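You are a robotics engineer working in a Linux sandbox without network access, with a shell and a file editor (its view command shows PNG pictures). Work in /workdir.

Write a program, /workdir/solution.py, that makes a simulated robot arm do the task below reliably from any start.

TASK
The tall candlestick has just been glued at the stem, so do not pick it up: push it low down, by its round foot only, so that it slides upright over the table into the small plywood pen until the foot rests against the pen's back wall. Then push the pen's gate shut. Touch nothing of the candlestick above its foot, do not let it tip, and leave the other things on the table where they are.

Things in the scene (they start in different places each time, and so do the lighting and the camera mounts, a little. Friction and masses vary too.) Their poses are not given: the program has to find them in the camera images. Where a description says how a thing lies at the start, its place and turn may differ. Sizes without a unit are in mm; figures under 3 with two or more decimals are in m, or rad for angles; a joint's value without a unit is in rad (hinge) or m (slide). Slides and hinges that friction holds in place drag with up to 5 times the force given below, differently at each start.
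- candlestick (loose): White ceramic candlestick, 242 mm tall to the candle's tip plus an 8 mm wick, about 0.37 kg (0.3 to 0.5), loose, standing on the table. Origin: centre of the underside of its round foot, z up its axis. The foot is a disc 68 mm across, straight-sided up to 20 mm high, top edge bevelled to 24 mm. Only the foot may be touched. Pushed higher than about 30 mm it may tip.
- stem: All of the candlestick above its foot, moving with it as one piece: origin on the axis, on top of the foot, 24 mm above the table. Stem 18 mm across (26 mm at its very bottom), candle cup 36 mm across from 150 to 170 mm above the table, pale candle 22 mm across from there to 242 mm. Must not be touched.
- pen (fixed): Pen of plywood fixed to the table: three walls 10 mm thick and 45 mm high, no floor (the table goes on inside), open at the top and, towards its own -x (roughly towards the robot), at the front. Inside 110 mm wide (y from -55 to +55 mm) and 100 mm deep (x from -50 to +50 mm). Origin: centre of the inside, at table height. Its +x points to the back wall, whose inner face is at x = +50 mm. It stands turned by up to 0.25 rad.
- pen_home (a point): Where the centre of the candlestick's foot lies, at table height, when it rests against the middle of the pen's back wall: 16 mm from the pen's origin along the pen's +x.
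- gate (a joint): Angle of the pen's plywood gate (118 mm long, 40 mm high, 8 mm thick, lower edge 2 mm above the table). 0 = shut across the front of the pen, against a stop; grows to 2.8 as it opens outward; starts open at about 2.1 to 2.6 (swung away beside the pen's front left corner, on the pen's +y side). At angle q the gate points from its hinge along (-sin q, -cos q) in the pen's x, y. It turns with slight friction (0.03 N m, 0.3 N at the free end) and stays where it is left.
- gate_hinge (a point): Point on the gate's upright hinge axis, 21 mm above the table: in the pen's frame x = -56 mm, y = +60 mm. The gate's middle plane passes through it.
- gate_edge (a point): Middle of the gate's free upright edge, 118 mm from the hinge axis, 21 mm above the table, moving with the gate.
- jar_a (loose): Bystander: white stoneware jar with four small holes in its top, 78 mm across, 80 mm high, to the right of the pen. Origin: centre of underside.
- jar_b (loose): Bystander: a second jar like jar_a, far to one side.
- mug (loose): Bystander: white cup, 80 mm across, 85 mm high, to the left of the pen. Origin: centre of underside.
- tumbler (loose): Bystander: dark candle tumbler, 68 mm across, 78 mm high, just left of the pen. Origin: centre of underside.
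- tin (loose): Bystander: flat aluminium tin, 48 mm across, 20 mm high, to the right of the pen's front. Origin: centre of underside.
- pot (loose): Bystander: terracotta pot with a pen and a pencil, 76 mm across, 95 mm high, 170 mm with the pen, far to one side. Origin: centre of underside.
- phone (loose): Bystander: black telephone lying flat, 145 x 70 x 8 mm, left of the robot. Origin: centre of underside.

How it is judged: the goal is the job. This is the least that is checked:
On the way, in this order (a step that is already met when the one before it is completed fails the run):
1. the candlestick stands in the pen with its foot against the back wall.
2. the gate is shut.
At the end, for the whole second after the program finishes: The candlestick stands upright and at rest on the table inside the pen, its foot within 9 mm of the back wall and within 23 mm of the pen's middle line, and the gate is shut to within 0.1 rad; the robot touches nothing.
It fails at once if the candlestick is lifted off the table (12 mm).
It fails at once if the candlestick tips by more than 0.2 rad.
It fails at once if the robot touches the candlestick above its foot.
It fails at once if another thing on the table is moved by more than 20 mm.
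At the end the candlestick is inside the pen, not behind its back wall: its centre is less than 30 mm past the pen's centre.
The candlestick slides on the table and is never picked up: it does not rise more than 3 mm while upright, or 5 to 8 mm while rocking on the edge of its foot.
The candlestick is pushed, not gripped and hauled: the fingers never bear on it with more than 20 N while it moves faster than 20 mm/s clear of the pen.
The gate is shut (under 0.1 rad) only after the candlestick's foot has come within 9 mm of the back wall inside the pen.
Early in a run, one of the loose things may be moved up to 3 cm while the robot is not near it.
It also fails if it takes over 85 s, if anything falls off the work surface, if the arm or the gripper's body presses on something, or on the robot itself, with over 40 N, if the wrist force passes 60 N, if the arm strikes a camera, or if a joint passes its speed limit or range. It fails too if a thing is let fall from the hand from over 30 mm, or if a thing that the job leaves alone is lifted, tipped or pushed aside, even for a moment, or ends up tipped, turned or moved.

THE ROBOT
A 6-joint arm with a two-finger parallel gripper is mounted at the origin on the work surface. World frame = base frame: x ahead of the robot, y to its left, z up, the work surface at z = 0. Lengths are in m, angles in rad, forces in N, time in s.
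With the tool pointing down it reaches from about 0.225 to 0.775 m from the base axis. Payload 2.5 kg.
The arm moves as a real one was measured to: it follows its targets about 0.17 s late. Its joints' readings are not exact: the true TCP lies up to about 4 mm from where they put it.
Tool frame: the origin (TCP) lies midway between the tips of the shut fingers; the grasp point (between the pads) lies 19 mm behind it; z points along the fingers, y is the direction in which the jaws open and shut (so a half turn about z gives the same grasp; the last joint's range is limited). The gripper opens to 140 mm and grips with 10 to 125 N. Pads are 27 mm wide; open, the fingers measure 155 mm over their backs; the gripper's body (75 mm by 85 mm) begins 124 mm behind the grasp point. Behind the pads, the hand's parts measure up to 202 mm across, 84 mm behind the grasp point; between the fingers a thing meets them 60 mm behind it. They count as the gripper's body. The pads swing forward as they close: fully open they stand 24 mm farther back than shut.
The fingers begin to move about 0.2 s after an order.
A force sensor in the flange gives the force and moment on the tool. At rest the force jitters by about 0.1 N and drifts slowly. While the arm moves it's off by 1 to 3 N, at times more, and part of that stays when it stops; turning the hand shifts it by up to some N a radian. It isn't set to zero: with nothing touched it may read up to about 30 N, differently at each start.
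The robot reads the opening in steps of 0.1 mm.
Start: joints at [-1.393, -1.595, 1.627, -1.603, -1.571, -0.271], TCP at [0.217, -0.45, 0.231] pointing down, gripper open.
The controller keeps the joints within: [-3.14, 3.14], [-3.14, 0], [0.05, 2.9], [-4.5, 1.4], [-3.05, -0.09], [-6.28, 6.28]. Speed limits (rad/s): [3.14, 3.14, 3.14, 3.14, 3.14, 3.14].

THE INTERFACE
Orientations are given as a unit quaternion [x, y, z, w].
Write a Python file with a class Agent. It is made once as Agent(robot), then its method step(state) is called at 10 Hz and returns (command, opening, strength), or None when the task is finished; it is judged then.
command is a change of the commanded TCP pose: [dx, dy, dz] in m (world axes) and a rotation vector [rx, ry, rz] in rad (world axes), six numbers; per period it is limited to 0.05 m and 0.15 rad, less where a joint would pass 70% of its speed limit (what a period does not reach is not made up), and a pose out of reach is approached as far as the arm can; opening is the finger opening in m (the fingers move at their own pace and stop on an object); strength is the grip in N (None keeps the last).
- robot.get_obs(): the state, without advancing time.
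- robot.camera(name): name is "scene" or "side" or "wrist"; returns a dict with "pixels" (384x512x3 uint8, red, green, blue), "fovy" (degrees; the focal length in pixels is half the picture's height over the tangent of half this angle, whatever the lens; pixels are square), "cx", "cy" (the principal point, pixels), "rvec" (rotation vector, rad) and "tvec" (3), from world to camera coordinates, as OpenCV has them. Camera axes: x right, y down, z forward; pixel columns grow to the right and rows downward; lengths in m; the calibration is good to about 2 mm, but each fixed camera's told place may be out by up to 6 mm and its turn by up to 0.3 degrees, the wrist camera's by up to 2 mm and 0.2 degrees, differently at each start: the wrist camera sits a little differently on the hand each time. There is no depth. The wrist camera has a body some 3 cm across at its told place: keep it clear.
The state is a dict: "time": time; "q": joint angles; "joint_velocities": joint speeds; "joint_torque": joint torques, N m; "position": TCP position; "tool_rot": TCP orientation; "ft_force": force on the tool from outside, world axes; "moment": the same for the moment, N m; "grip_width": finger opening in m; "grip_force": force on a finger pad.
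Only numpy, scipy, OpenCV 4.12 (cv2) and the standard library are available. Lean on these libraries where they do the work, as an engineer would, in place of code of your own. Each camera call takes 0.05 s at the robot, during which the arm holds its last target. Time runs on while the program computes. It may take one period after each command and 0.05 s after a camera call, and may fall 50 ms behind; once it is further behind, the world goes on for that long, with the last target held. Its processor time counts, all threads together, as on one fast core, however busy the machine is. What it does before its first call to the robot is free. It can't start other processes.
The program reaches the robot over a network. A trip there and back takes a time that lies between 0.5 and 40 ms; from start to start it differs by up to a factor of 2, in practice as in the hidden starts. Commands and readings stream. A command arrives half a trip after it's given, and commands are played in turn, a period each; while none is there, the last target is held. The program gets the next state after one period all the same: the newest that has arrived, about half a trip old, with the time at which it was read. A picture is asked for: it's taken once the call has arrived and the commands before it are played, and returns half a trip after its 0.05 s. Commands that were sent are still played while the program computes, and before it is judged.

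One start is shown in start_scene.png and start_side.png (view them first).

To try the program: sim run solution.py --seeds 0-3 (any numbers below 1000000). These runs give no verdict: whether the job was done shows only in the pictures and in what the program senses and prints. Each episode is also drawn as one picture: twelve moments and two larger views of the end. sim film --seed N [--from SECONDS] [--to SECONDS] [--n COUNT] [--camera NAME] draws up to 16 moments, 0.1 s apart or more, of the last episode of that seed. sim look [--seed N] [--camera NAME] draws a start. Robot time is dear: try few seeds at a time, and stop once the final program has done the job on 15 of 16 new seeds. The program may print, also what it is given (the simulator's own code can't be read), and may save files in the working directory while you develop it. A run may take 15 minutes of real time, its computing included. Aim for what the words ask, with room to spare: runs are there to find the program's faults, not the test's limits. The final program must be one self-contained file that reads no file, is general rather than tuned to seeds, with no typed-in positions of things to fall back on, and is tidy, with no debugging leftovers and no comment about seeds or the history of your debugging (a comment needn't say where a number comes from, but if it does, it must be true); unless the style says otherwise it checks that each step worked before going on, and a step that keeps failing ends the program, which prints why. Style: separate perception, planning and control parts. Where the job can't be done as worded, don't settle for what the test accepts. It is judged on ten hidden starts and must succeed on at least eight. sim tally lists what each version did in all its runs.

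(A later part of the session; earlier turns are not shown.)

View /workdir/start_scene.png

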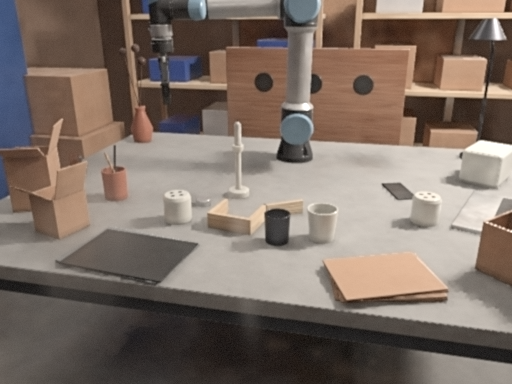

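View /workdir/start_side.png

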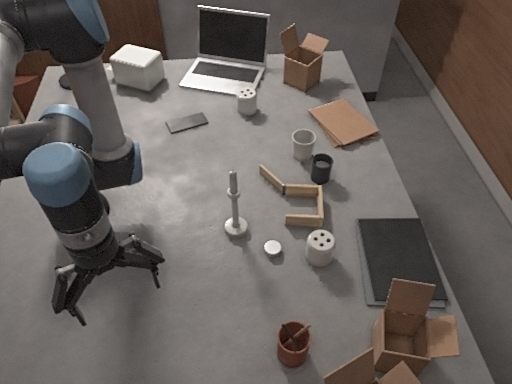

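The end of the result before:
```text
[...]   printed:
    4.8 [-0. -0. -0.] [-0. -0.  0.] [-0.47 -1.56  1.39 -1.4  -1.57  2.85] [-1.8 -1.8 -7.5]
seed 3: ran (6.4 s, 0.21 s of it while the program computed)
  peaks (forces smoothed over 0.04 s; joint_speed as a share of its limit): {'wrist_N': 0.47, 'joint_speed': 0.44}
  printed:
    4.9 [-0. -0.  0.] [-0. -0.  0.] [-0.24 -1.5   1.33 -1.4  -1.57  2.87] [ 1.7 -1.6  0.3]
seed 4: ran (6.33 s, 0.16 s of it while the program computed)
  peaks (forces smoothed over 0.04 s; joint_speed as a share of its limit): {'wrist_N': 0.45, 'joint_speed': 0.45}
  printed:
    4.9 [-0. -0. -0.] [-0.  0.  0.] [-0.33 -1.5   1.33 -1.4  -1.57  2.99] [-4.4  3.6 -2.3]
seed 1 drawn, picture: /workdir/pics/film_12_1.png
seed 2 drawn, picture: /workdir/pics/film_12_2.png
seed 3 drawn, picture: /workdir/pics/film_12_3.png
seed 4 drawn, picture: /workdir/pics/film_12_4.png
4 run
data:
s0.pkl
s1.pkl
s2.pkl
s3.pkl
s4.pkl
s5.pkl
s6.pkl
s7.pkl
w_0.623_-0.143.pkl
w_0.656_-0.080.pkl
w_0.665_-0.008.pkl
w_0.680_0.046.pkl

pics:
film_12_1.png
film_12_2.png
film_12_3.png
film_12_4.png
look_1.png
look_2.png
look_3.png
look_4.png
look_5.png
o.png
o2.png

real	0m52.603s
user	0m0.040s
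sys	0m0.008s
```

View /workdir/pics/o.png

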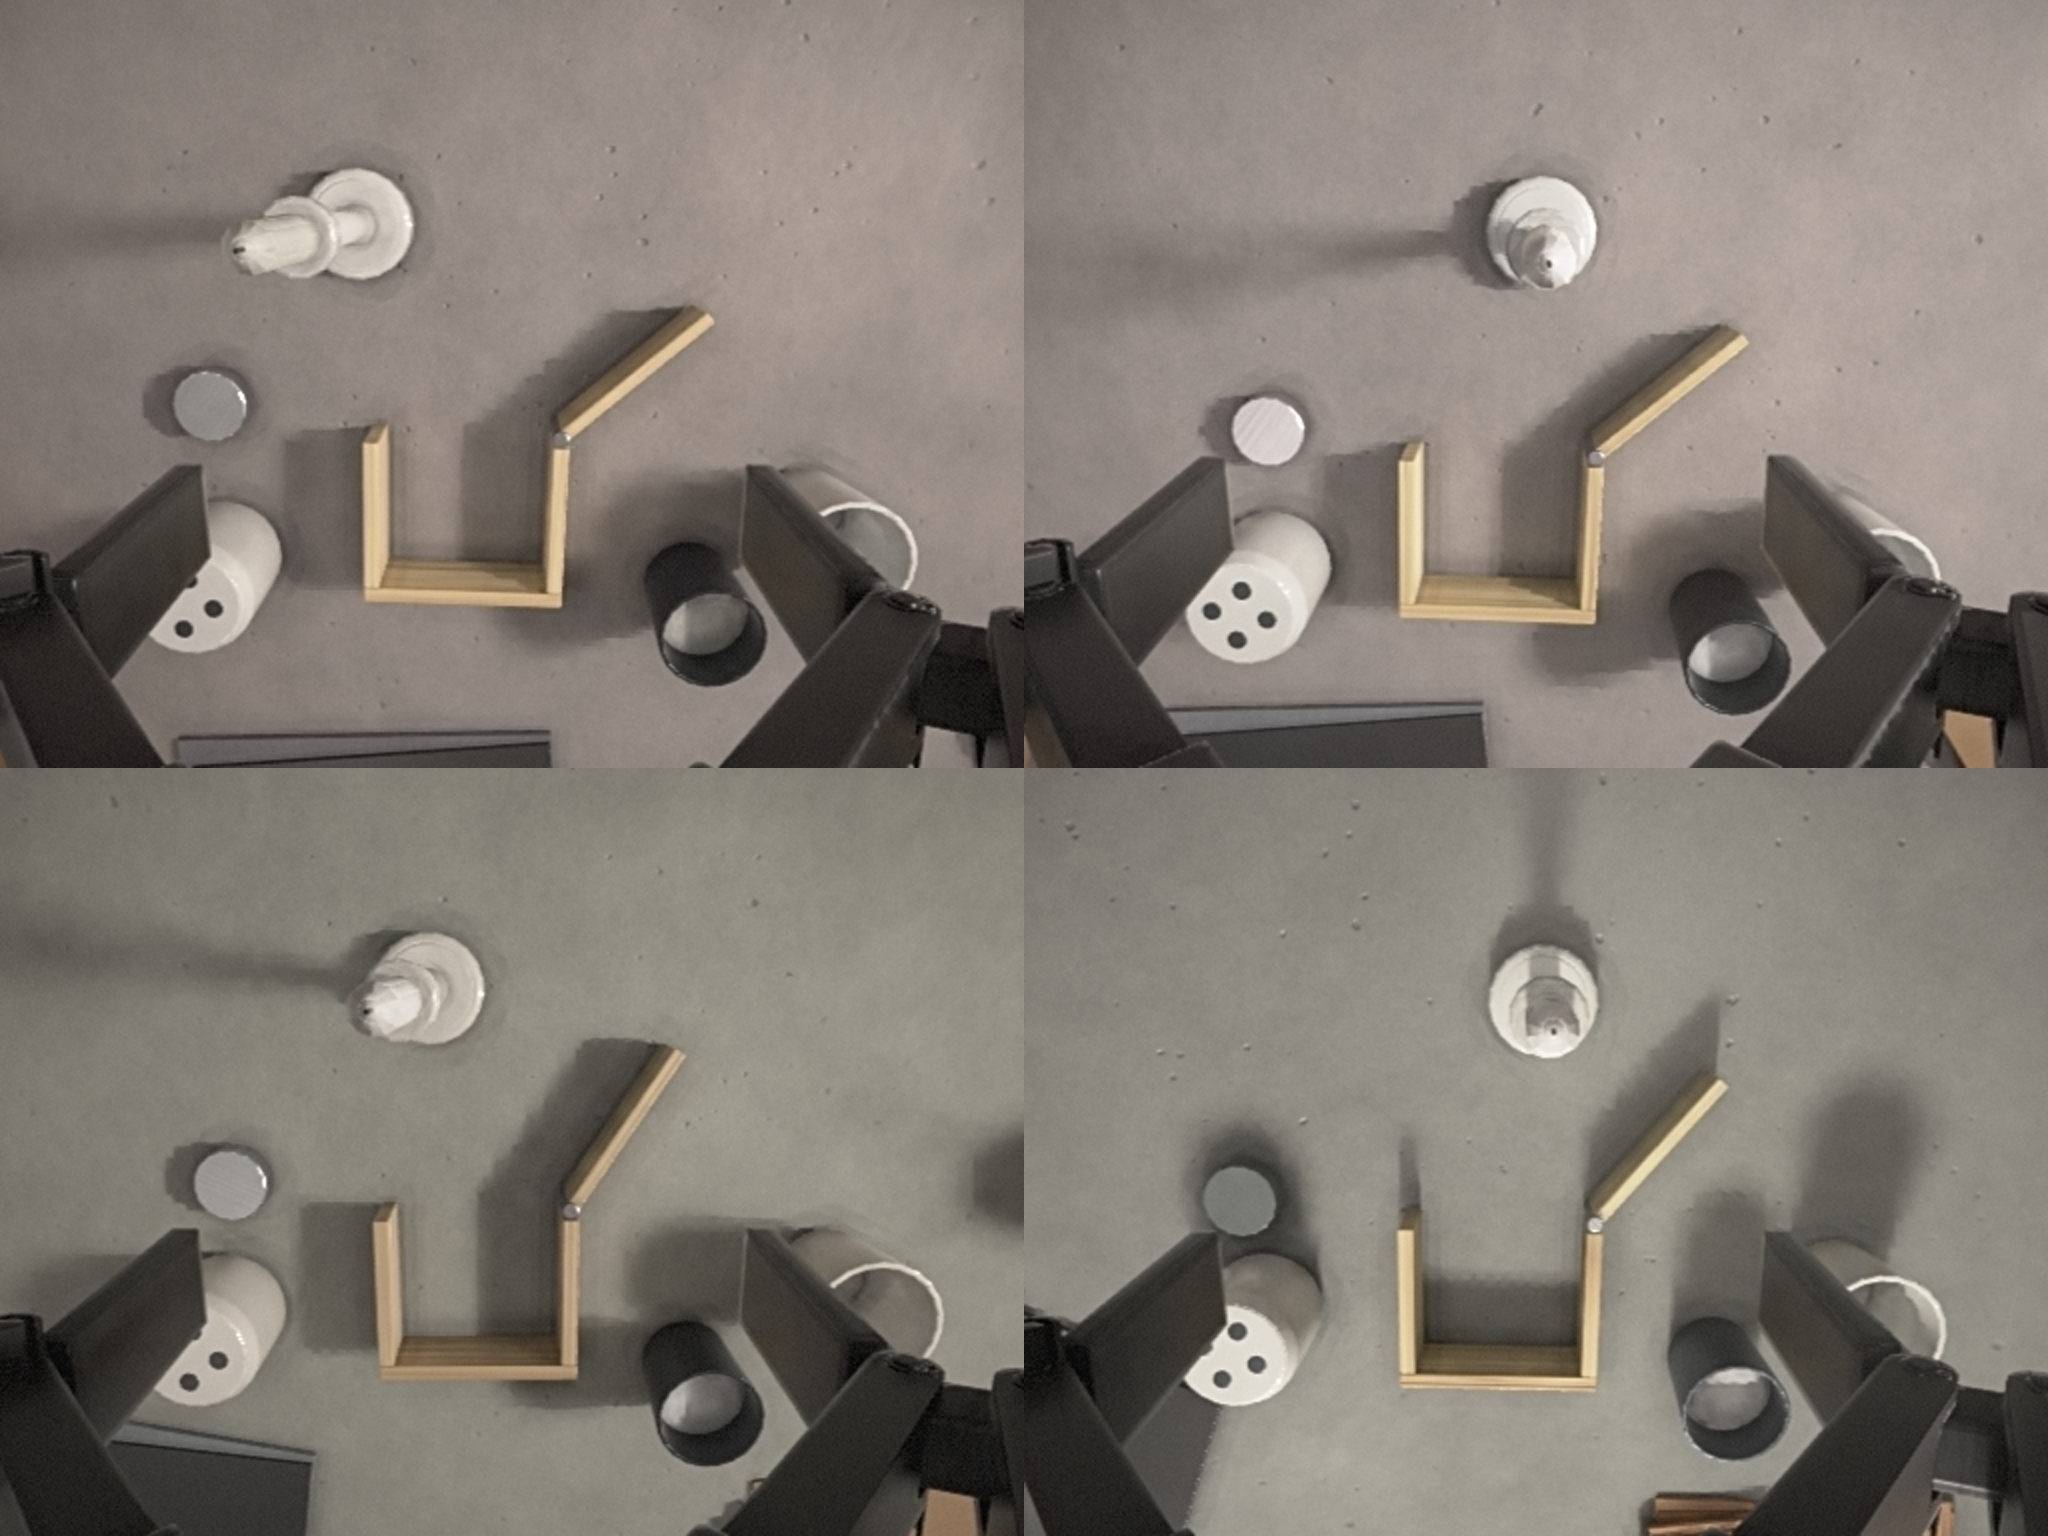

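```bash
cd /workdir; cat > solution.py <<'E'
"""Slide the candlestick into the pen by its foot, then push the gate shut.

The half-open fingers form a fork in which the round foot centres itself. The hand leans back, with the
wrist camera trailing, so that it stays clear of the stem. The side camera finds the pen roughly, the wrist
camera measures everything closely, and the force sensor feels the back wall and the gate's stop.

Units are m, rad, N and s.
"""
from dataclasses import dataclass

import cv2
import numpy as np
from scipy.interpolate import CubicHermiteSpline, make_interp_spline
from scipy.ndimage import map_coordinates
from scipy.optimize import minimize
from scipy.spatial.transform import Rotation, Slerp

# ---------------------------------------------------------------------------------------------- geometry

FOOT_RADIUS = 0.034
# Upright cylinders (radius, bottom, top): foot, stem, cup and candle.
CANDLESTICK = [(FOOT_RADIUS, 0.0, 0.020), (0.009, 0.030, 0.150), (0.018, 0.155, 0.170), (0.011, 0.170, 0.230)]

# In the pen's frame. Walls are (x from, x to, y from, y to).
WALLS = [(-0.05, 0.06, -0.065, -0.055), (-0.05, 0.06, 0.055, 0.065), (0.05, 0.06, -0.065, 0.065)]
WALL_HEIGHT = 0.045
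HOME = np.array([0.016, 0.0])
HINGE = np.array([-0.056, 0.060])
GATE_LENGTH, GATE_THICKNESS, GATE_BOTTOM, GATE_TOP, GATE_MAX = 0.118, 0.008, 0.002, 0.042, 2.8

PAD_WIDTH, PAD_THICKNESS, FULL_OPENING = 0.027, 0.0075, 0.140


class Failure(Exception):
    """A step did not work; the message says why."""


def unit(angle):
    return np.stack([np.cos(angle), np.sin(angle)], axis=-1)


def turn(angle):
    return np.array([[np.cos(angle), -np.sin(angle)], [np.sin(angle), np.cos(angle)]])


def at_height(xy, z):
    xy = np.asarray(xy, float)
    return np.concatenate([xy, np.broadcast_to(z, xy.shape[:-1])[..., None]], axis=-1)


def gate_axes(angle):
    """Directions in the pen's frame: along the gate from its hinge, and out of its outer face."""
    return -np.array([np.sin(angle), np.cos(angle)]), np.array([-np.cos(angle), np.sin(angle)])


def wall_outlines():
    return [np.array([(x0, y0), (x1, y0), (x1, y1), (x0, y1)]) for x0, x1, y0, y1 in WALLS]


@dataclass(frozen=True)
class Pen:
    """The pen's place and turn on the table, and the angle of its gate."""
    x: float
    y: float
    yaw: float
    gate: float = 0.0

    def to_world(self, points):
        return np.asarray(points) @ turn(self.yaw).T + (self.x, self.y)

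    def to_local(self, points):
        return (np.asarray(points) - (self.x, self.y)) @ turn(self.yaw)

    def boards(self):
        """World corners of the three walls and the gate, 4 x 8 x 3."""
        along, out = gate_axes(self.gate)
        gate = HINGE + [along * s * GATE_LENGTH + out * t * GATE_THICKNESS / 2 for s in (0, 1) for t in (-1, 1)]
        prisms = [(wall, (0.0, WALL_HEIGHT)) for wall in wall_outlines()] + [(gate, (GATE_BOTTOM, GATE_TOP))]
        return np.array([np.vstack([at_height(self.to_world(plan), z) for z in zs]) for plan, zs in prisms])


# -------------------------------------------------------------------------------------------- perception

MIN_PEN_MATCH = 0.7
MIN_GATE_MATCH = 0.6
MIN_FOOT_MATCH = 0.3


class View:
    """A calibrated picture, reduced to how wood-coloured it is and to the slope of its whiteness."""

    def __init__(self, shot):
        rgb = cv2.GaussianBlur(shot["pixels"].astype(np.float32), (0, 0), 0.7)
        focal = rgb.shape[0] / 2 / np.tan(np.radians(shot["fovy"]) / 2)
        intrinsics = np.array([[focal, 0, shot["cx"]], [0, focal, shot["cy"]], [0, 0, 1]])
        rotation = Rotation.from_rotvec(shot["rvec"]).as_matrix()
        self.matrix = intrinsics @ np.c_[rotation, shot["tvec"]]
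        self.centre = -rotation.T @ shot["tvec"]

        # The grey table fills most of the picture, so the median gives the colour of the light.
        warmth = (rgb[..., 0] - rgb[..., 2]) / (rgb.sum(axis=2) + 30)
        self.wood = np.clip((warmth - np.median(warmth) - 0.025) / 0.04, 0, 1)
        self.slope_v, self.slope_u = np.gradient(np.log(rgb.min(axis=2) + 20))

    def project(self, points):
        image = points @ self.matrix[:, :3].T + self.matrix[:, 3]
        return image[..., :2] / image[..., 2:]

    def sample(self, image, points):
        pixels = self.project(points)
        return map_coordinates(image, [pixels[..., 1], pixels[..., 0]], order=1)


def maximise(score, start, steps):
    """Climb from `start` to the nearest peak of `score`; return the peak's place and height."""
    simplex = start + np.vstack([np.zeros(len(steps)), np.diag(steps)])
    result = minimize(lambda p: -score(p), start, method="Nelder-Mead",
                      options={"initial_simplex": simplex, "xatol": 2e-4, "fatol": 1e-3, "maxfev": 250})
    return result.x, -result.fun


def search_pen(view):
    """Find the pen roughly, by matching its U against a floor plan of all that is wood-coloured."""
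    cell, half = 0.003, 32
    xs, ys = np.arange(0.2, 0.9, cell), np.arange(-0.45, 0.45, cell)
    grid = np.stack(np.meshgrid(xs, ys), axis=-1)
    plan = np.min([view.sample(view.wood, at_height(grid, z)) for z in (0.005, 0.022, 0.040)], axis=0)
    candidates = []
    for yaw in np.linspace(-0.35, 0.35, 21):
        template = np.zeros((2 * half + 1, 2 * half + 1), np.float32)
        for wall in wall_outlines():
            cv2.fillConvexPoly(template, np.int32((wall @ turn(yaw).T / cell + half) * 16), 1.0, shift=4)
        _, match, _, (i, j) = cv2.minMaxLoc(cv2.matchTemplate(plan, template / template.sum(), cv2.TM_CCOEFF))
        candidates.append((match, xs[i + half], ys[j + half], yaw))
    match, x, y, yaw = max(candidates)
    if match < 0.2:
        raise Failure(f"no pen in the side camera's picture (match {match:.2f})")
    return Pen(x, y, yaw)


def gate_match(view, pen, angle):
    """How much more wood there is along the gate's top edge than beside the gate, were it at `angle`."""
    along, out = gate_axes(angle)
    line = HINGE + np.outer(np.linspace(0.025, GATE_LENGTH - 0.005, 20), along)
    wood = [view.sample(view.wood, at_height(pen.to_world(line + shift * out), GATE_TOP)).mean()
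            for shift in (0.0, -0.01, 0.01)]
    return wood[0] - min(wood[1:])


def fit_pen(view, guess):
    """Measure pen and gate, by fitting their silhouette to the wood in a close view."""
    reach = at_height(guess.to_world([(x, y) for x in (-0.19, 0.09) for y in (-0.1, 0.2)]), GATE_TOP)
    left, top, width, height = cv2.boundingRect(np.clip(view.project(reach), 0, None).astype(np.int32))
    wood = view.wood[top:top + height, left:left + width]

    def match(params):
        drawn = np.zeros(wood.shape, np.uint8)
        for corners in view.project(Pen(*params).boards()) - (left, top):
            cv2.fillConvexPoly(drawn, cv2.convexHull(np.int32(corners * 16)), 255, cv2.LINE_AA, 4)
        drawn = drawn.astype(np.float32) / 255
        return 2 * np.minimum(drawn, wood).sum() / (drawn.sum() + wood.sum())

    params = np.array([guess.x, guess.y, guess.yaw, guess.gate])
    for step in (0.008, 0.003):
        params[3] = max(np.arange(0, GATE_MAX + 0.01, 0.04), key=lambda angle: match([*params[:3], angle]))
        params, quality = maximise(match, params, [step, step, 5 * step, 10 * step])
    pen = Pen(*params)
    gate_quality = gate_match(view, pen, pen.gate)
    if quality < MIN_PEN_MATCH or gate_quality < MIN_GATE_MATCH:
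        raise Failure(f"pen and gate are not seen clearly (match {quality:.2f} and {gate_quality:.2f})")
    return pen


def candlestick_outline(eye):
    """Points on the silhouette of a candlestick at the origin as seen from `eye`, and their tangents."""
    bearing, distance = np.arctan2(eye[1], eye[0]), np.hypot(eye[0], eye[1])
    points, tangents = [], []
    # Round the foot, anticlockwise: its lower edge on the near side, its upper edge on the far side.
    radius, bottom, top = CANDLESTICK[0]
    angles = np.linspace(0, 2 * np.pi, 48, endpoint=False)
    near = unit(angles) @ eye[:2] > radius
    points.append(at_height(radius * unit(angles), np.where(near, bottom, top)))
    tangents.append(at_height(unit(angles + np.pi / 2), 0.0))
    points, tangents = np.vstack(points), np.vstack(tangents)

    hidden = np.zeros(len(points), bool)
    for radius, bottom, top in CANDLESTICK[1:]:
        for z in np.linspace(bottom, top, 12):
            sight = points + (eye - points) * ((z - points[:, 2]) / (eye[2] - points[:, 2]))[:, None]
            hidden |= np.hypot(sight[:, 0], sight[:, 1]) < radius + 0.002
    return points[~hidden], tangents[~hidden]


def foot_match(view, places, outline):
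    """How well a white foot at each of `places` explains the edges in the picture, from -1 to 1."""
    points, tangents = outline
    points = points + at_height(places, 0.0)[..., None, :]
    along = view.project(points + 0.001 * tangents) - view.project(points)
    along /= np.linalg.norm(along, axis=-1, keepdims=True)
    inward = view.sample(view.slope_u, points) * along[..., 1] - view.sample(view.slope_v, points) * along[..., 0]
    return np.mean(inward / (np.abs(inward) + 0.05), axis=-1)


def find_foot(view, around, span):
    """Find the centre of the candlestick's foot no farther than `span` from the point `around`."""
    place = np.asarray(around)
    for reach in (span, 0.006):
        outline = candlestick_outline(view.centre - at_height(place, 0.0))
        steps = np.arange(-reach, reach + 0.001, 0.002)
        offsets = np.stack(np.meshgrid(steps, steps), axis=-1).reshape(-1, 2)
        places = place + offsets[np.linalg.norm(offsets, axis=1) <= reach]
        place = places[np.argmax(foot_match(view, places, outline))]
    place, quality = maximise(lambda p: foot_match(view, p, outline), place, [0.001, 0.001])
    if quality < MIN_FOOT_MATCH:
        raise Failure(f"the candlestick's foot is not seen clearly (match {quality:.2f})")
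    return place
E
cat > dev/v3.py <<'E'
import pickle,sys,time,glob;sys.path.insert(0,'.')
import solution as S
from solution import *
om=S.maximise
def mm(*a):
    r=om(*a);print('   q',round(r[1],3),end='');return r
S.maximise=mm
ims=[]
for f in sorted(glob.glob('data/w_*')):
    d=pickle.load(open(f,'rb'));t=time.process_time()
    p0=search_pen(View(d['side']));t1=time.process_time();v=View(d['wrist']);p=fit_pen(v,p0);t2=time.process_time()
    c=find_foot(v,p.to_world([-0.2,0]),0.14);t3=time.process_time()
    print('\n',np.round([p0.x,p0.y,p0.yaw],4),np.round([p.x,p.y,p.yaw,p.gate],4),gate_match(v,p,p.gate),p.to_local(c),t1-t,t2-t1,t3-t2)
    im=cv2.resize(d['wrist']['pixels'],None,fx=3,fy=3,interpolation=cv2.INTER_CUBIC)
    for b in v.project(p.boards()): cv2.polylines(im,[cv2.convexHull(np.int32((b*3+1)*16))],True,(0,0,255),1,cv2.LINE_AA,4)
    for u in v.project(candlestick_outline(v.centre-at_height(c,0))[0]+at_height(c,0)): cv2.circle(im,np.int32(u*3+1.5),1,(255,0,0),-1)
    ims.append(im[200:1000,300:1200])
cv2.imwrite('pics/o.png',np.vstack([np.hstack(ims[:2]),np.hstack(ims[2:4])])[...,::-1])
E
python3 dev/v3.py
```

View /workdir/pics/o.png

```text
   q 0.912   q 0.917   q 0.783
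 [ 0.623 -0.144 -0.175] [ 0.6191 -0.14   -0.2072  2.4139] 0.999224 [-0.18301772 -0.07123739] 0.08737197799999996 0.1832702479999999 3.990608517
   q 0.904   q 0.904   q 0.802
 [ 0.656 -0.081 -0.245] [ 0.6652 -0.0724 -0.2191  2.3918] 0.9949007 [-0.1935701   0.01985066] 0.07418015199999939 0.18308675200000035 0.7679972929999996
   q 0.926   q 0.926   q 0.785
 [ 0.665 -0.009  0.035] [0.6657 0.0028 0.043  2.1575] 0.99998176 [-0.19310265 -0.026901  ] 0.06505444799999971 0.16142421099999993 2.0451633620000003
   q 0.93   q 0.929   q 0.781
 [0.683 0.048 0.245] [0.6844 0.0579 0.2293 2.2742] 0.8324231 [-0.1916695   0.02500923] 0.0725583719999996 0.20287699900000078 0.4033773509999996
```

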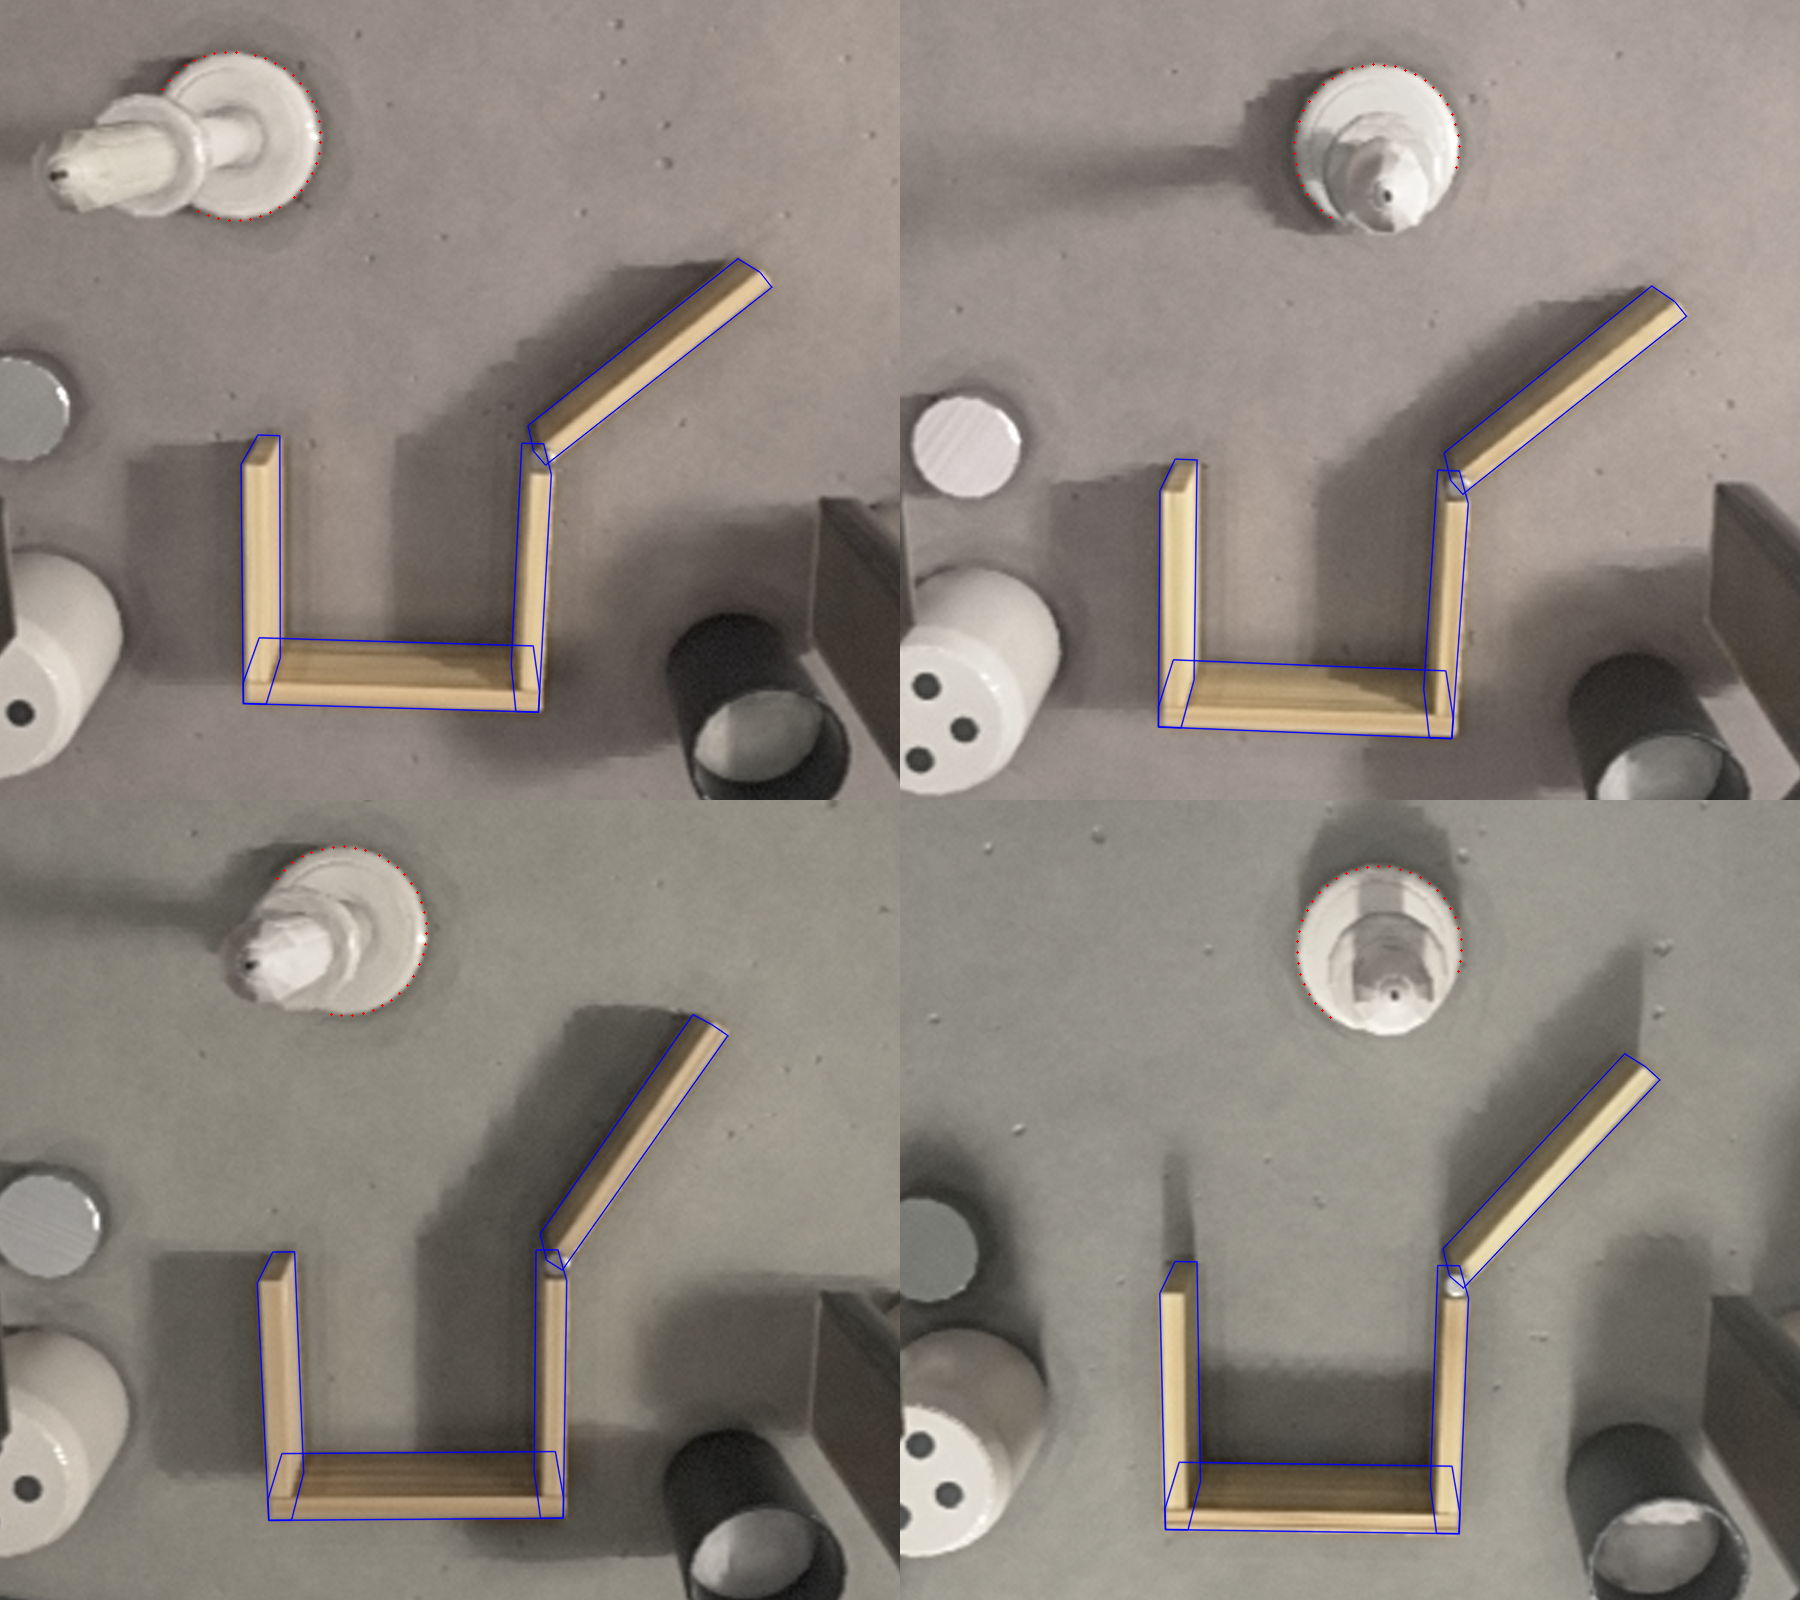

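```bash
cd /workdir; python3 - <<'E'
s=open('solution.py').read()
s=s.replace('''        image = points @ self.matrix[:, :3].T + self.matrix[:, 3]
        return image[..., :2] / image[..., 2:]
''','''        pixels = cv2.perspectiveTransform(points.reshape(-1, 1, 3), self.matrix)
        return pixels.reshape(*points.shape[:-1], 2)
''')
a=s.index('def candlestick_outline'); 
s=s[:a]+'''def foot_outline(eye):
    """Visible points on the silhouette of a foot at the origin seen from `eye`, and their tangents."""
    angles = np.linspace(0, 2 * np.pi, 48, endpoint=False)
    near_side = unit(angles) @ eye[:2] > FOOT_RADIUS
    points = at_height(FOOT_RADIUS * unit(angles), np.where(near_side, 0.0, FOOT_HEIGHT))
    tangents = at_height(unit(angles + np.pi / 2), 0.0)
    visible = np.ones(len(points), bool)
    for radius, bottom, top in STEM_PARTS:
        for z in np.linspace(bottom, top, 12):
            sight = points + (eye - points) * ((z - points[:, 2]) / (eye[2] - points[:, 2]))[:, None]
            visible &= np.hypot(sight[:, 0], sight[:, 1]) > radius + 0.002
    return points[visible], tangents[visible]


def foot_match(view, places, outline):
    """How well a white foot at each of `places` explains the edges in the picture, from -1 to 1."""
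    points, tangents = outline
    points = points + at_height(places, 0.0)[..., None, :]
    along = view.project(points + 0.001 * tangents) - view.project(points)
    along /= np.linalg.norm(along, axis=-1, keepdims=True)
    inward = view.sample(view.slope_u, points) * along[..., 1] - view.sample(view.slope_v, points) * along[..., 0]
    return np.mean(inward / (np.abs(inward) + 0.05), axis=-1)


def find_foot(view, low, high):
    """Find the centre of the candlestick's foot within the world box from corner `low` to corner `high`."""
    outline = foot_outline(view.centre - at_height((low + high) / 2, 0.0))
    grid = np.stack(np.meshgrid(*map(np.arange, low, high, (0.002, 0.002))), axis=-1)
    matches = np.array([foot_match(view, row, outline) for row in grid])
    place = grid.reshape(-1, 2)[matches.argmax()]
    outline = foot_outline(view.centre - at_height(place, 0.0))
    place, quality = maximise(lambda p: foot_match(view, p, outline), place, [0.0015, 0.0015])
    if quality < MIN_FOOT_MATCH:
        raise Failure(f"the candlestick's foot is not seen clearly (match {quality:.2f})")
    return place


# ---------------------------------------------------------------------------------------------- planning

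TRAVEL_HEIGHT = 0.31  # the fingertips pass well over the wick
HOVER_HEIGHT = 0.07
PUSH_HEIGHT = 0.011  # the fingertips' leading corners meet the straight side of the foot
GATE_PUSH_HEIGHT = 0.024
GATE_PUSH_RADIUS = 0.090
LEAN = 0.28
FORK_OPENING = 0.042
# How far the TCP trails the centre of a foot that sits in the fork.
FORK_OFFSET = np.sqrt(FOOT_RADIUS**2 - (FORK_OPENING / 2)**2) + PAD_WIDTH / 2 * np.cos(LEAN)
RUN_UP = 0.018  # gap at which the fingers come down behind a thing
FEEL_MARGIN = 0.007  # a wall or stop is felt for from this far before where it was seen


@dataclass(frozen=True)
class Pose:
    position: np.ndarray
    rotation: Rotation

    def raised_to(self, z):
        return Pose(at_height(self.position[:2], z), self.rotation)

    def shifted(self, offset):
        return Pose(self.position + at_height(offset, 0.0), self.rotation)


def hand_pose(xy, z, heading, lean):
    """The fingers point down and by `lean` towards `heading`; the jaws lie across it and the camera trails."""
    return Pose(at_height(xy, z), Rotation.from_euler("ZY", [heading, np.pi - lean]))


def survey_pose(pen):
    """Where the wrist camera sees the pen, the gate and the table before them between the open fingers."""
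    return hand_pose(pen.to_world((-0.13, 0.02)), TRAVEL_HEIGHT, pen.yaw, 0.0)


def plan_push(pen, foot):
    """Hand poses that take the foot along the pen's middle line to just short of the back wall."""
    start, end = pen.to_local(foot), HOME - (FEEL_MARGIN, 0.0)
    bend, mouth = np.array([-0.095, 0.0]), np.array([-0.045, 0.0])
    if start[0] < bend[0] - 0.02:
        curve = BPoly(np.array([start, bend, mouth])[:, None], [0, 1])
        track = np.vstack([curve(np.linspace(0, 1, 30)), end])
        headings = np.arctan2(*np.gradient(track, axis=0).T[::-1])
    elif abs(start[1]) < MAX_OFF_MIDDLE:
        track = np.array([start, (max(start[0], end[0]), start[1])])
        headings = np.zeros(2)
    else:
        raise Failure("the candlestick stands too close beside a wall of the pen to be pushed in")
    track = np.vstack([track[0] - RUN_UP * unit(headings[0]), track])
    headings = np.r_[headings[0], headings]
    return [hand_pose(pen.to_world(centre - FORK_OFFSET * unit(heading)), PUSH_HEIGHT, pen.yaw + heading, LEAN)
            for centre, heading in zip(track, headings)]


def plan_gate(pen):
    """Hand poses that sweep the shut fingers round the hinge, from behind the gate to just short of its stop."""
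    first, last = pen.gate + RUN_UP / GATE_PUSH_RADIUS, FEEL_MARGIN / GATE_PUSH_RADIUS
    poses = []
    for angle in np.linspace(first, last, 40):
        along, out = gate_axes(angle)
        # Upright behind the open gate, leaning away from the candle as the gate closes.
        lean = np.interp(angle, (0.5, 1.5), (LEAN, 0.0))
        fingers = np.abs(out) @ (PAD_WIDTH / 2 * np.cos(lean), PAD_THICKNESS)
        place = HINGE + GATE_PUSH_RADIUS * along + (GATE_THICKNESS / 2 + fingers) * out
        poses.append(hand_pose(pen.to_world(place), GATE_PUSH_HEIGHT, pen.yaw, lean))
    return poses


# ----------------------------------------------------------------------------------------------- control

PERIOD = 0.1
TRAVEL_SPEED, NEAR_SPEED, PUSH_SPEED, GATE_SPEED, FEEL_SPEED = 0.20, 0.06, 0.028, 0.05, 0.004
TURN_SPEED = 0.6
BLOCKED_FORCE = 15.0
TOUCH_FORCE = 4.0
GRIP_STRENGTH = 40.0


class Arm:
    """Motions as generators that yield one command per period; `state` is kept fresh from outside."""

    def __init__(self, state):
        self.state = state
        self.target = self.measured()
        self.opening = FULL_OPENING

    def measured(self):
        return Pose(np.array(self.state["position"]), Rotation.from_quat(self.state["tool_rot"]))

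    def force(self):
        return np.array(self.state["ft_force"])

    def command(self, pose):
        change = np.r_[pose.position - self.target.position, (pose.rotation * self.target.rotation.inv()).as_rotvec()]
        self.target = pose
        return change, self.opening, GRIP_STRENGTH

    def wait(self, seconds):
        for _ in range(round(seconds / PERIOD)):
            yield self.command(self.target)

    def settle(self):
        """Wait until arm and fingers have arrived."""
        for _ in range(30):
            yield self.command(self.target)
            miss = np.linalg.norm(self.measured().position - self.target.position)
            still = np.abs(self.state["joint_velocities"]).max() < 0.01
            if still and miss < 0.002 and abs(self.state["grip_width"] - self.opening) < 0.003:
                return
        self.target = self.measured()
        raise Failure(f"the hand did not arrive (off by {miss:.3f} m, opening {self.state['grip_width']:.3f} m)")

    def follow(self, poses, speed, guarded=False):
        """Pass through `poses` with a soft start and stop; if `guarded`, give way to an obstacle."""
        poses = [self.target, *poses]
        positions = np.array([pose.position for pose in poses])
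        rotations = Rotation.concatenate([pose.rotation for pose in poses])
        legs = np.maximum(np.linalg.norm(np.diff(positions, axis=0), axis=1) / speed,
                          (rotations[1:] * rotations[:-1].inv()).magnitude() / TURN_SPEED)
        times = np.r_[0, np.cumsum(legs + 1e-6)]
        position_at, rotation_at = make_interp_spline(times, positions, k=1), Slerp(times, rotations)
        share = np.linspace(0, 1, max(4, int(np.ceil(times[-1] / PERIOD))) + 1)[1:]
        unloaded = self.force()
        for t in times[-1] * share**2 * (3 - 2 * share):
            before = self.measured()
            yield self.command(Pose(position_at(t), rotation_at(t)))
            load = np.linalg.norm(self.force() - unloaded)
            if guarded and load > BLOCKED_FORCE:
                yield self.command(before)
                raise Failure(f"the hand met an obstacle ({load:.0f} N)")

    def feel_forward(self, direction, limit):
        """Creep along the level `direction` until something firm resists, at most for the distance `limit`."""
        resistance = []
        for _ in range(round(limit / (FEEL_SPEED * PERIOD))):
            yield self.command(self.target.shifted(direction * FEEL_SPEED * PERIOD))
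            resistance.append(-self.force()[:2] @ direction)
            if len(resistance) > 5 and resistance[-1] - np.median(resistance[5:]) > TOUCH_FORCE:
                return
            if resistance[-1] - resistance[0] > BLOCKED_FORCE:
                return


# --------------------------------------------------------------------------------------------------- job

ATTEMPTS = 3
MAX_WALL_GAP = 0.004
MAX_GATE_ANGLE = 0.05


class Agent:
    def __init__(self, robot):
        self.robot = robot
        self.arm = Arm(robot.get_obs())
        self.pen = self.foot = None
        self.job = self.run()

    def step(self, state):
        self.arm.state = state
        try:
            return next(self.job, None)
        except Failure as failure:
            print(f"Giving up: {failure}.")
            return None

    def run(self):
        self.pen = search_pen(View(self.robot.camera("side")))
        yield from self.arm.follow([self.arm.target.raised_to(TRAVEL_HEIGHT)], TRAVEL_SPEED)
        yield from self.survey()
        yield from self.achieve(self.candlestick_is_home, self.push_candlestick, "the foot is not at the back wall")
        yield from self.achieve(self.gate_is_shut, self.push_gate, "the gate is not shut")
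        if not self.candlestick_is_home():
            raise Failure("the candlestick left the back wall while the gate was being shut")
        print(f"Done: {self.describe()}.")

    def achieve(self, is_done, action, complaint):
        """Repeat `action`, withdrawing and looking after each try, until `is_done`."""
        for _ in range(ATTEMPTS):
            try:
                yield from action()
            except Failure as failure:
                print(f"Try broken off: {failure}.")
            yield from self.withdraw()
            yield from self.survey()
            if is_done():
                return
        raise Failure(f"{complaint} after {ATTEMPTS} tries ({self.describe()})")

    def candlestick_is_home(self):
        gap, aside = HOME - self.pen.to_local(self.foot)
        return abs(gap) < MAX_WALL_GAP and abs(aside) < MAX_OFF_MIDDLE

    def gate_is_shut(self):
        return self.pen.gate < MAX_GATE_ANGLE

    def describe(self):
        gap, aside = 1000 * (HOME - self.pen.to_local(self.foot))
        return f"foot {gap:.1f} mm from the back wall, {abs(aside):.1f} mm off the middle, gate at {self.pen.gate:.3f} rad"

    def survey(self):
        """Measure pen, gate and foot from above, shifting the view a little if they are not seen clearly."""
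        self.arm.opening = FULL_OPENING
        for shift in [(0.0, 0.0), (0.03, 0.02), (0.0, -0.03)]:
            yield from self.arm.follow([survey_pose(self.pen).shifted(shift)], TRAVEL_SPEED)
            yield from self.arm.settle()
            view = View(self.robot.camera("wrist"))
            try:
                self.pen = fit_pen(view, self.pen)
                area = self.pen.to_world([(-0.29, -0.13), (-0.29, 0.13), (0.03, 0.0)])
                self.foot = find_foot(view, area.min(axis=0), area.max(axis=0))
                return
            except Failure as failure:
                reason = failure
        raise reason

    def hover_behind_foot(self):
        """Come down behind the foot and look again, since it may have been moved; return the push to make."""
        poses = plan_push(self.pen, self.foot)
        yield from self.arm.follow([poses[0].raised_to(TRAVEL_HEIGHT)], TRAVEL_SPEED)
        for speed in (0.7 * TRAVEL_SPEED, NEAR_SPEED, NEAR_SPEED):
            yield from self.arm.follow([poses[0].raised_to(HOVER_HEIGHT)], speed, guarded=True)
            yield from self.arm.settle()
            expected = self.foot
            self.foot = find_foot(View(self.robot.camera("wrist")), expected - 0.04, expected + 0.04)
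            poses = plan_push(self.pen, self.foot)
            if np.linalg.norm(self.foot - expected) < 0.006:
                return poses
        raise Failure("the candlestick is seen in a different place each time")

    def push_candlestick(self):
        poses = yield from self.hover_behind_foot()
        self.arm.opening = FORK_OPENING
        yield from self.arm.settle()
        yield from self.arm.follow(poses[:1], NEAR_SPEED, guarded=True)
        yield from self.arm.settle()
        yield from self.arm.follow(poses[1:], PUSH_SPEED, guarded=True)
        yield from self.arm.feel_forward(unit(self.pen.yaw), 2 * FEEL_MARGIN)

    def push_gate(self):
        poses = plan_gate(self.pen)
        self.arm.opening = 0.0
        yield from self.arm.follow([poses[0].raised_to(TRAVEL_HEIGHT)], TRAVEL_SPEED)
        yield from self.arm.follow([poses[0].raised_to(HOVER_HEIGHT)], TRAVEL_SPEED)
        yield from self.arm.settle()
        yield from self.arm.follow(poses[:1], NEAR_SPEED, guarded=True)
        yield from self.arm.follow(poses[1:], GATE_SPEED, guarded=True)
        yield from self.arm.feel_forward(unit(self.pen.yaw), 2 * FEEL_MARGIN)

    def withdraw(self):
        """Back away from what the fingers were pushing, then rise."""
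        backward = self.arm.target.rotation.apply((1, 0, 0))[:2]
        yield from self.arm.follow([self.arm.target.shifted(RUN_UP * backward)], NEAR_SPEED / 2)
        yield from self.arm.follow([self.arm.target.raised_to(TRAVEL_HEIGHT)], TRAVEL_SPEED)
'''
s=s.replace('''FOOT_RADIUS = 0.034
# Upright cylinders (radius, bottom, top): foot, stem, cup and candle.
CANDLESTICK = [(FOOT_RADIUS, 0.0, 0.020), (0.009, 0.030, 0.150), (0.018, 0.155, 0.170), (0.011, 0.170, 0.230)]''','''FOOT_RADIUS, FOOT_HEIGHT = 0.034, 0.020
# Upright cylinders (radius, bottom, top): stem, cup and candle.
STEM_PARTS = [(0.009, 0.024, 0.150), (0.018, 0.150, 0.170), (0.011, 0.170, 0.242)]''')
s=s.replace('CubicHermiteSpline,','BPoly,')
s=s.replace('HINGE = np.array','MAX_OFF_MIDDLE = 0.018\nHINGE = np.array')
open('solution.py','w').write(s)
E
cat > dev/mk.py <<'E'
# builds dev/logged.py = solution + logging
s=open('/workdir/solution.py').read()
s+='''

import pickle as _pk, time as _tm
_Base=Agent
_LOG={'steps':[],'shots':[]}
class _Rob:
    def __init__(s,r): s.r=r
    def get_obs(s): return s.r.get_obs()
    def camera(s,n):
        c=s.r.camera(n); _LOG['shots'].append((n,len(_LOG['steps']),c)); return c
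_fp,_ff,_mx=fit_pen,find_foot,maximise
_q=[0]
def maximise(*a):
    r=_mx(*a); _q[0]=r[1]; return r
def fit_pen(v,g):
    p=_fp(v,g); _LOG['pen']=(p.x,p.y,p.yaw,p.gate); _LOG.setdefault('pen0',_LOG['pen']); print('t=%.1f pen'%_LOG['steps'][-1][0]['time'],np.round(_LOG['pen'],4),'q %.2f g %.2f'%(_q[0],gate_match(v,p,p.gate)),end=' | '); return p
def find_foot(*a):
    f=_ff(*a); print('foot',np.round(Pen(*_LOG['pen']).to_local(f)*1000,1),'q %.2f'%_q[0]); return f
_fe=Arm.feel_forward
def _feel(s,d,l):
    i=len(_LOG['steps']); p0=s.target.position
    yield from _fe(s,d,l)
    _LOG.setdefault('feel',[]).append((i,len(_LOG['steps'])))
    print('t=%.1f felt after %.1f mm'%(s.state['time'],1000*np.linalg.norm(s.target.position-p0)))
Arm.feel_forward=_feel
class Agent(_Base):
    def __init__(s,r): super().__init__(_Rob(r))
    def step(s,st):
        n=len(_LOG.get('feel',[]))
        c=super().step(st)
        _LOG['steps'].append((st,s.arm.target.position))
        if c is None:
            _pk.dump(_LOG,open('/workdir/data/r_%.3f_%.3f.pkl'%(_LOG.get('pen0',(0,0))[:2]),'wb'))
        return c
'''
open('/workdir/dev/logged.py','w').write(s)
E
sed -i 's/c=find_foot(v,p.to_world(\[-0.2,0\]),0.14)/A=p.to_world([(-0.29, -0.13), (-0.29, 0.13), (0.03, 0.0)]);c=find_foot(v,A.min(0),A.max(0))/; s/candlestick_outline/foot_outline/' dev/v3.py; python3 dev/v3.py; python3 dev/mk.py; time sim run dev/logged.py --seeds 2
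```

```text
   q 0.912   q 0.917   q 0.783
 [ 0.623 -0.144 -0.175] [ 0.6191 -0.14   -0.2072  2.4139] 0.999224 [-0.18312261 -0.07117432] 0.0800503050000001 0.13421264700000002 0.13976338199999994
   q 0.904   q 0.904   q 0.802
 [ 0.656 -0.081 -0.245] [ 0.6652 -0.0724 -0.2191  2.3918] 0.9949007 [-0.19357211  0.01991096] 0.21749162899999996 0.18451579800000006 0.13976288000000014
   q 0.926   q 0.926   q 0.784
 [ 0.665 -0.009  0.035] [0.6657 0.0028 0.043  2.1575] 0.99998176 [-0.1931828  -0.02698164] 0.15933261399999976 0.17322736600000033 0.1524118269999999
   q 0.93   q 0.929   q 0.781
 [0.683 0.048 0.245] [0.6844 0.0579 0.2293 2.2742] 0.8324231 [-0.19167456  0.0249587 ] 0.06294986300000005 0.15996003400000003 0.13896339199999996
seed 2: ran (38.55 s, 0.74 s of it while the program computed)
  peaks (forces smoothed over 0.04 s; joint_speed as a share of its limit): {'wrist_N': 11.43, 'joint_speed': 0.48}
  printed:
    t=4.5 pen [ 0.6194 -0.1389 -0.2012  2.4142] q 0.92 g 1.00 | foot [-183.5  -71.2] q 0.79
    foot [-182.   -71.1] q 0.45
    t=20.7 felt after 8.0 mm
    t=23.7 pen [ 0.6198 -0.1384 -0.2042  2.3996] q 0.86 g 1.00 | foot [16.8  1.8] q 0.69
    t=33.9 felt after 7.6 mm
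    t=36.9 pen [ 0.6197 -0.1393 -0.2234 -0.0101] q 0.87 g 0.89 | foot [16.6  2.9] q 0.68
    Done: foot -0.6 mm from the back wall, 2.9 mm off the middle, gate at -0.010 rad.
seed 2 drawn, picture: /workdir/pics/film_13_2.png
1 run

real	1m15.615s
user	0m0.044s
sys	0m0.046s
```

View /workdir/pics/film_13_2.png

```bash
cd /workdir; cat > dev/v4.py <<'E'
import pickle,sys,glob,os;sys.path.insert(0,'.')
from solution import *
np.set_printoptions(precision=1,suppress=True,linewidth=200)
fs=sorted(glob.glob('data/r_*'),key=os.path.getmtime)[-int(sys.argv[1]):]
rows=[]
for f in fs:
    L=pickle.load(open(f,'rb'));S=L['steps'];d=unit(L['pen'][2]);print(f)
    F=np.array([s['ft_force'] for s,_ in S])
    for a,b in L.get('feel',[]):
        print(' along',-(F[a-3:b+10,:2]-F[a,:2])@d)
        if len(sys.argv)>2: print(' z',F[a-3:b+10,2]-F[a,2])
    a=L['feel'][0][0]
    if len(sys.argv)>2: print((F[a-75:a:3]-F[a-75]).T, [round(s['grip_width'],4) for s,_ in S[a-75:a+30:10]])
    w=[c['pixels'] for n,i,c in L['shots'] if n=='wrist'][:4]
    rows.append(np.hstack(w+[np.zeros_like(w[0])]*(4-len(w))))
cv2.imwrite('pics/o.png',np.vstack(rows)[...,::-1])
E
python3 dev/v4.py 1 v
```

View /workdir/pics/o.png

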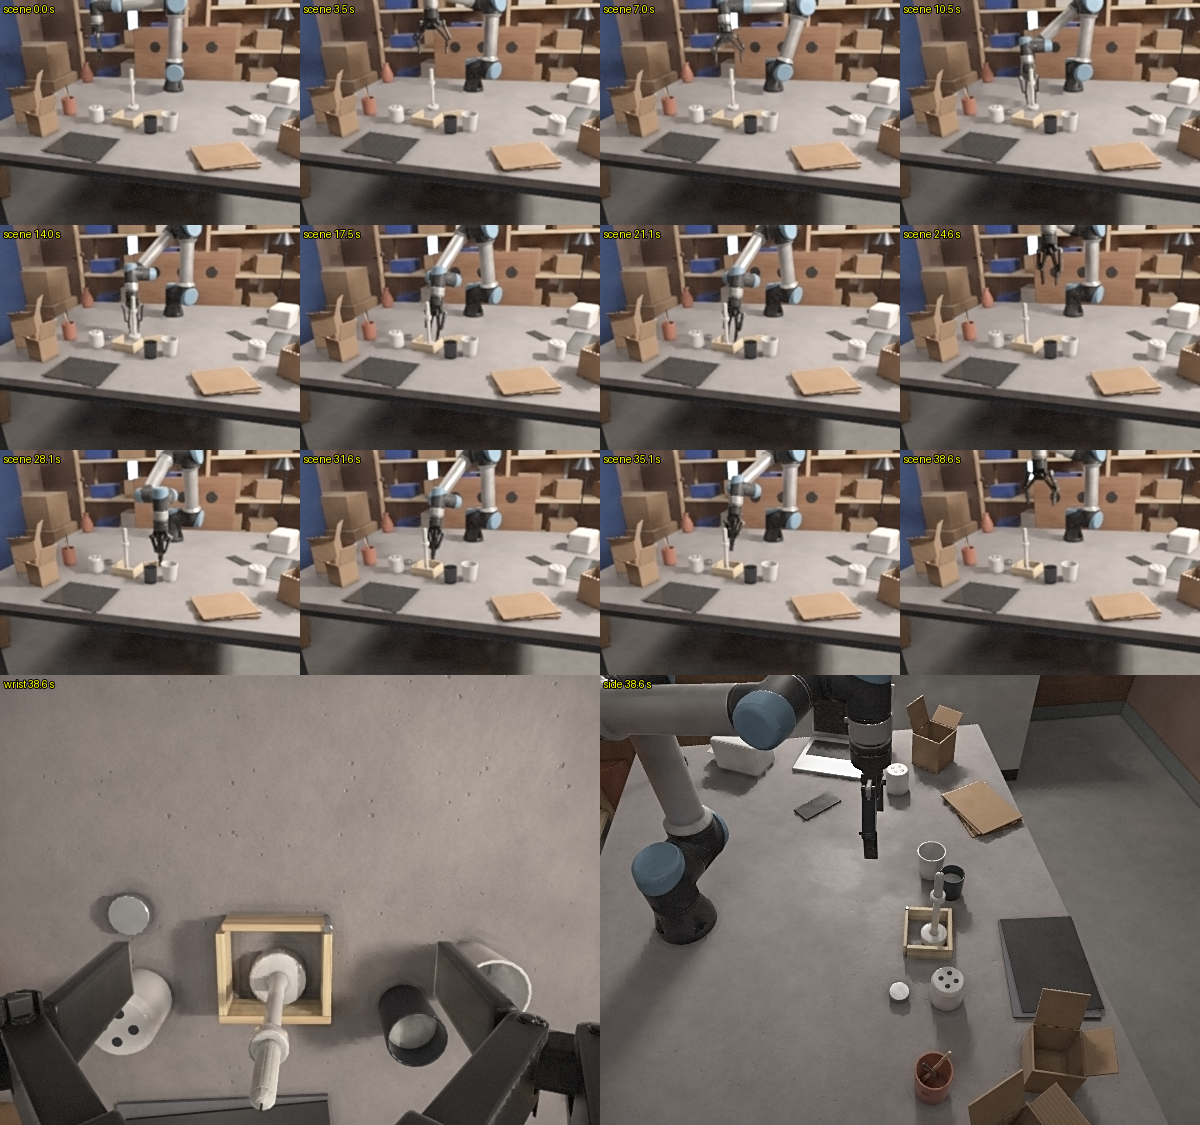

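```text
data/r_0.619_-0.139.pkl
 along [ 0.1  0.3  0.2  0.  -0.2  0.1  0.1  0.4  0.3 -0.1 -0.5  0.1  0.4  0.4  0.1  0.1  0.1 -0.1  0.4  0.2  0.2 -0.3  2.   5.1  6.4  1.2 -1.9 -2.2 -1.6 -2.2 -2.3 -2.2 -1.5]
 z [ 0.7 -0.1 -0.1  0.  -0.3 -0.2 -0.1 -0.4  0.1 -0.2 -0.6 -0.5 -0.6 -0.4 -0.2 -0.6 -0.7 -0.6 -1.  -0.8 -0.5 -1.   0.4  2.4  3.3 -0.1 -1.4 -1.7 -1.6 -1.4 -2.4 -2.6 -2.7]
 along [-0.6 -1.1 -0.6  0.  -0.1 -0.1 -0.5 -0.3  0.3  0.1  0.4  0.3  0.  -0.4  0.6  0.  -0.2  0.3  0.3  0.3  0.2  2.7  6.4  8.6  1.2 -2.6 -3.3 -2.9 -2.7 -2.2 -2.2 -3.1]
 z [ 0.8  0.1  0.1  0.  -0.4 -0.2 -0.2 -0.4 -0.3  0.2  0.2  0.5 -0.3  0.3  0.3  0.4  0.4  0.2  0.3  0.5  0.7  2.5  4.7  6.   1.7 -0.2  0.1  0.1 -0.2 -0.3 -2.  -1. ]
[[ 0.  -0.  -0.1 -1.  -0.5 -0.9 -0.9 -0.9 -0.3 -1.  -1.6 -2.4 -1.8 -1.6 -1.5 -1.8 -2.1 -1.9 -2.  -2.1 -2.1 -1.8 -2.2 -1.9 -2.1]
 [ 0.  -0.2 -0.6  0.1 -0.6 -0.   0.  -0.5  0.1  0.1  0.2 -0.1 -0.2  0.3  0.8  1.   0.7  1.2  1.4  1.3  1.7  1.8  1.7  1.8  2. ]
 [ 0.  -0.4 -0.4 -1.1 -0.4 -0.  -0.5 -0.4 -0.  -0.4 -0.3 -0.3 -0.2  0.7  1.   0.4  0.5  0.1 -0.2  0.7  0.1  0.1  0.7  0.8  1.5]] [0.042, 0.042, 0.042, 0.042, 0.042, 0.042, 0.042, 0.042, 0.042, 0.042, 0.042]
```

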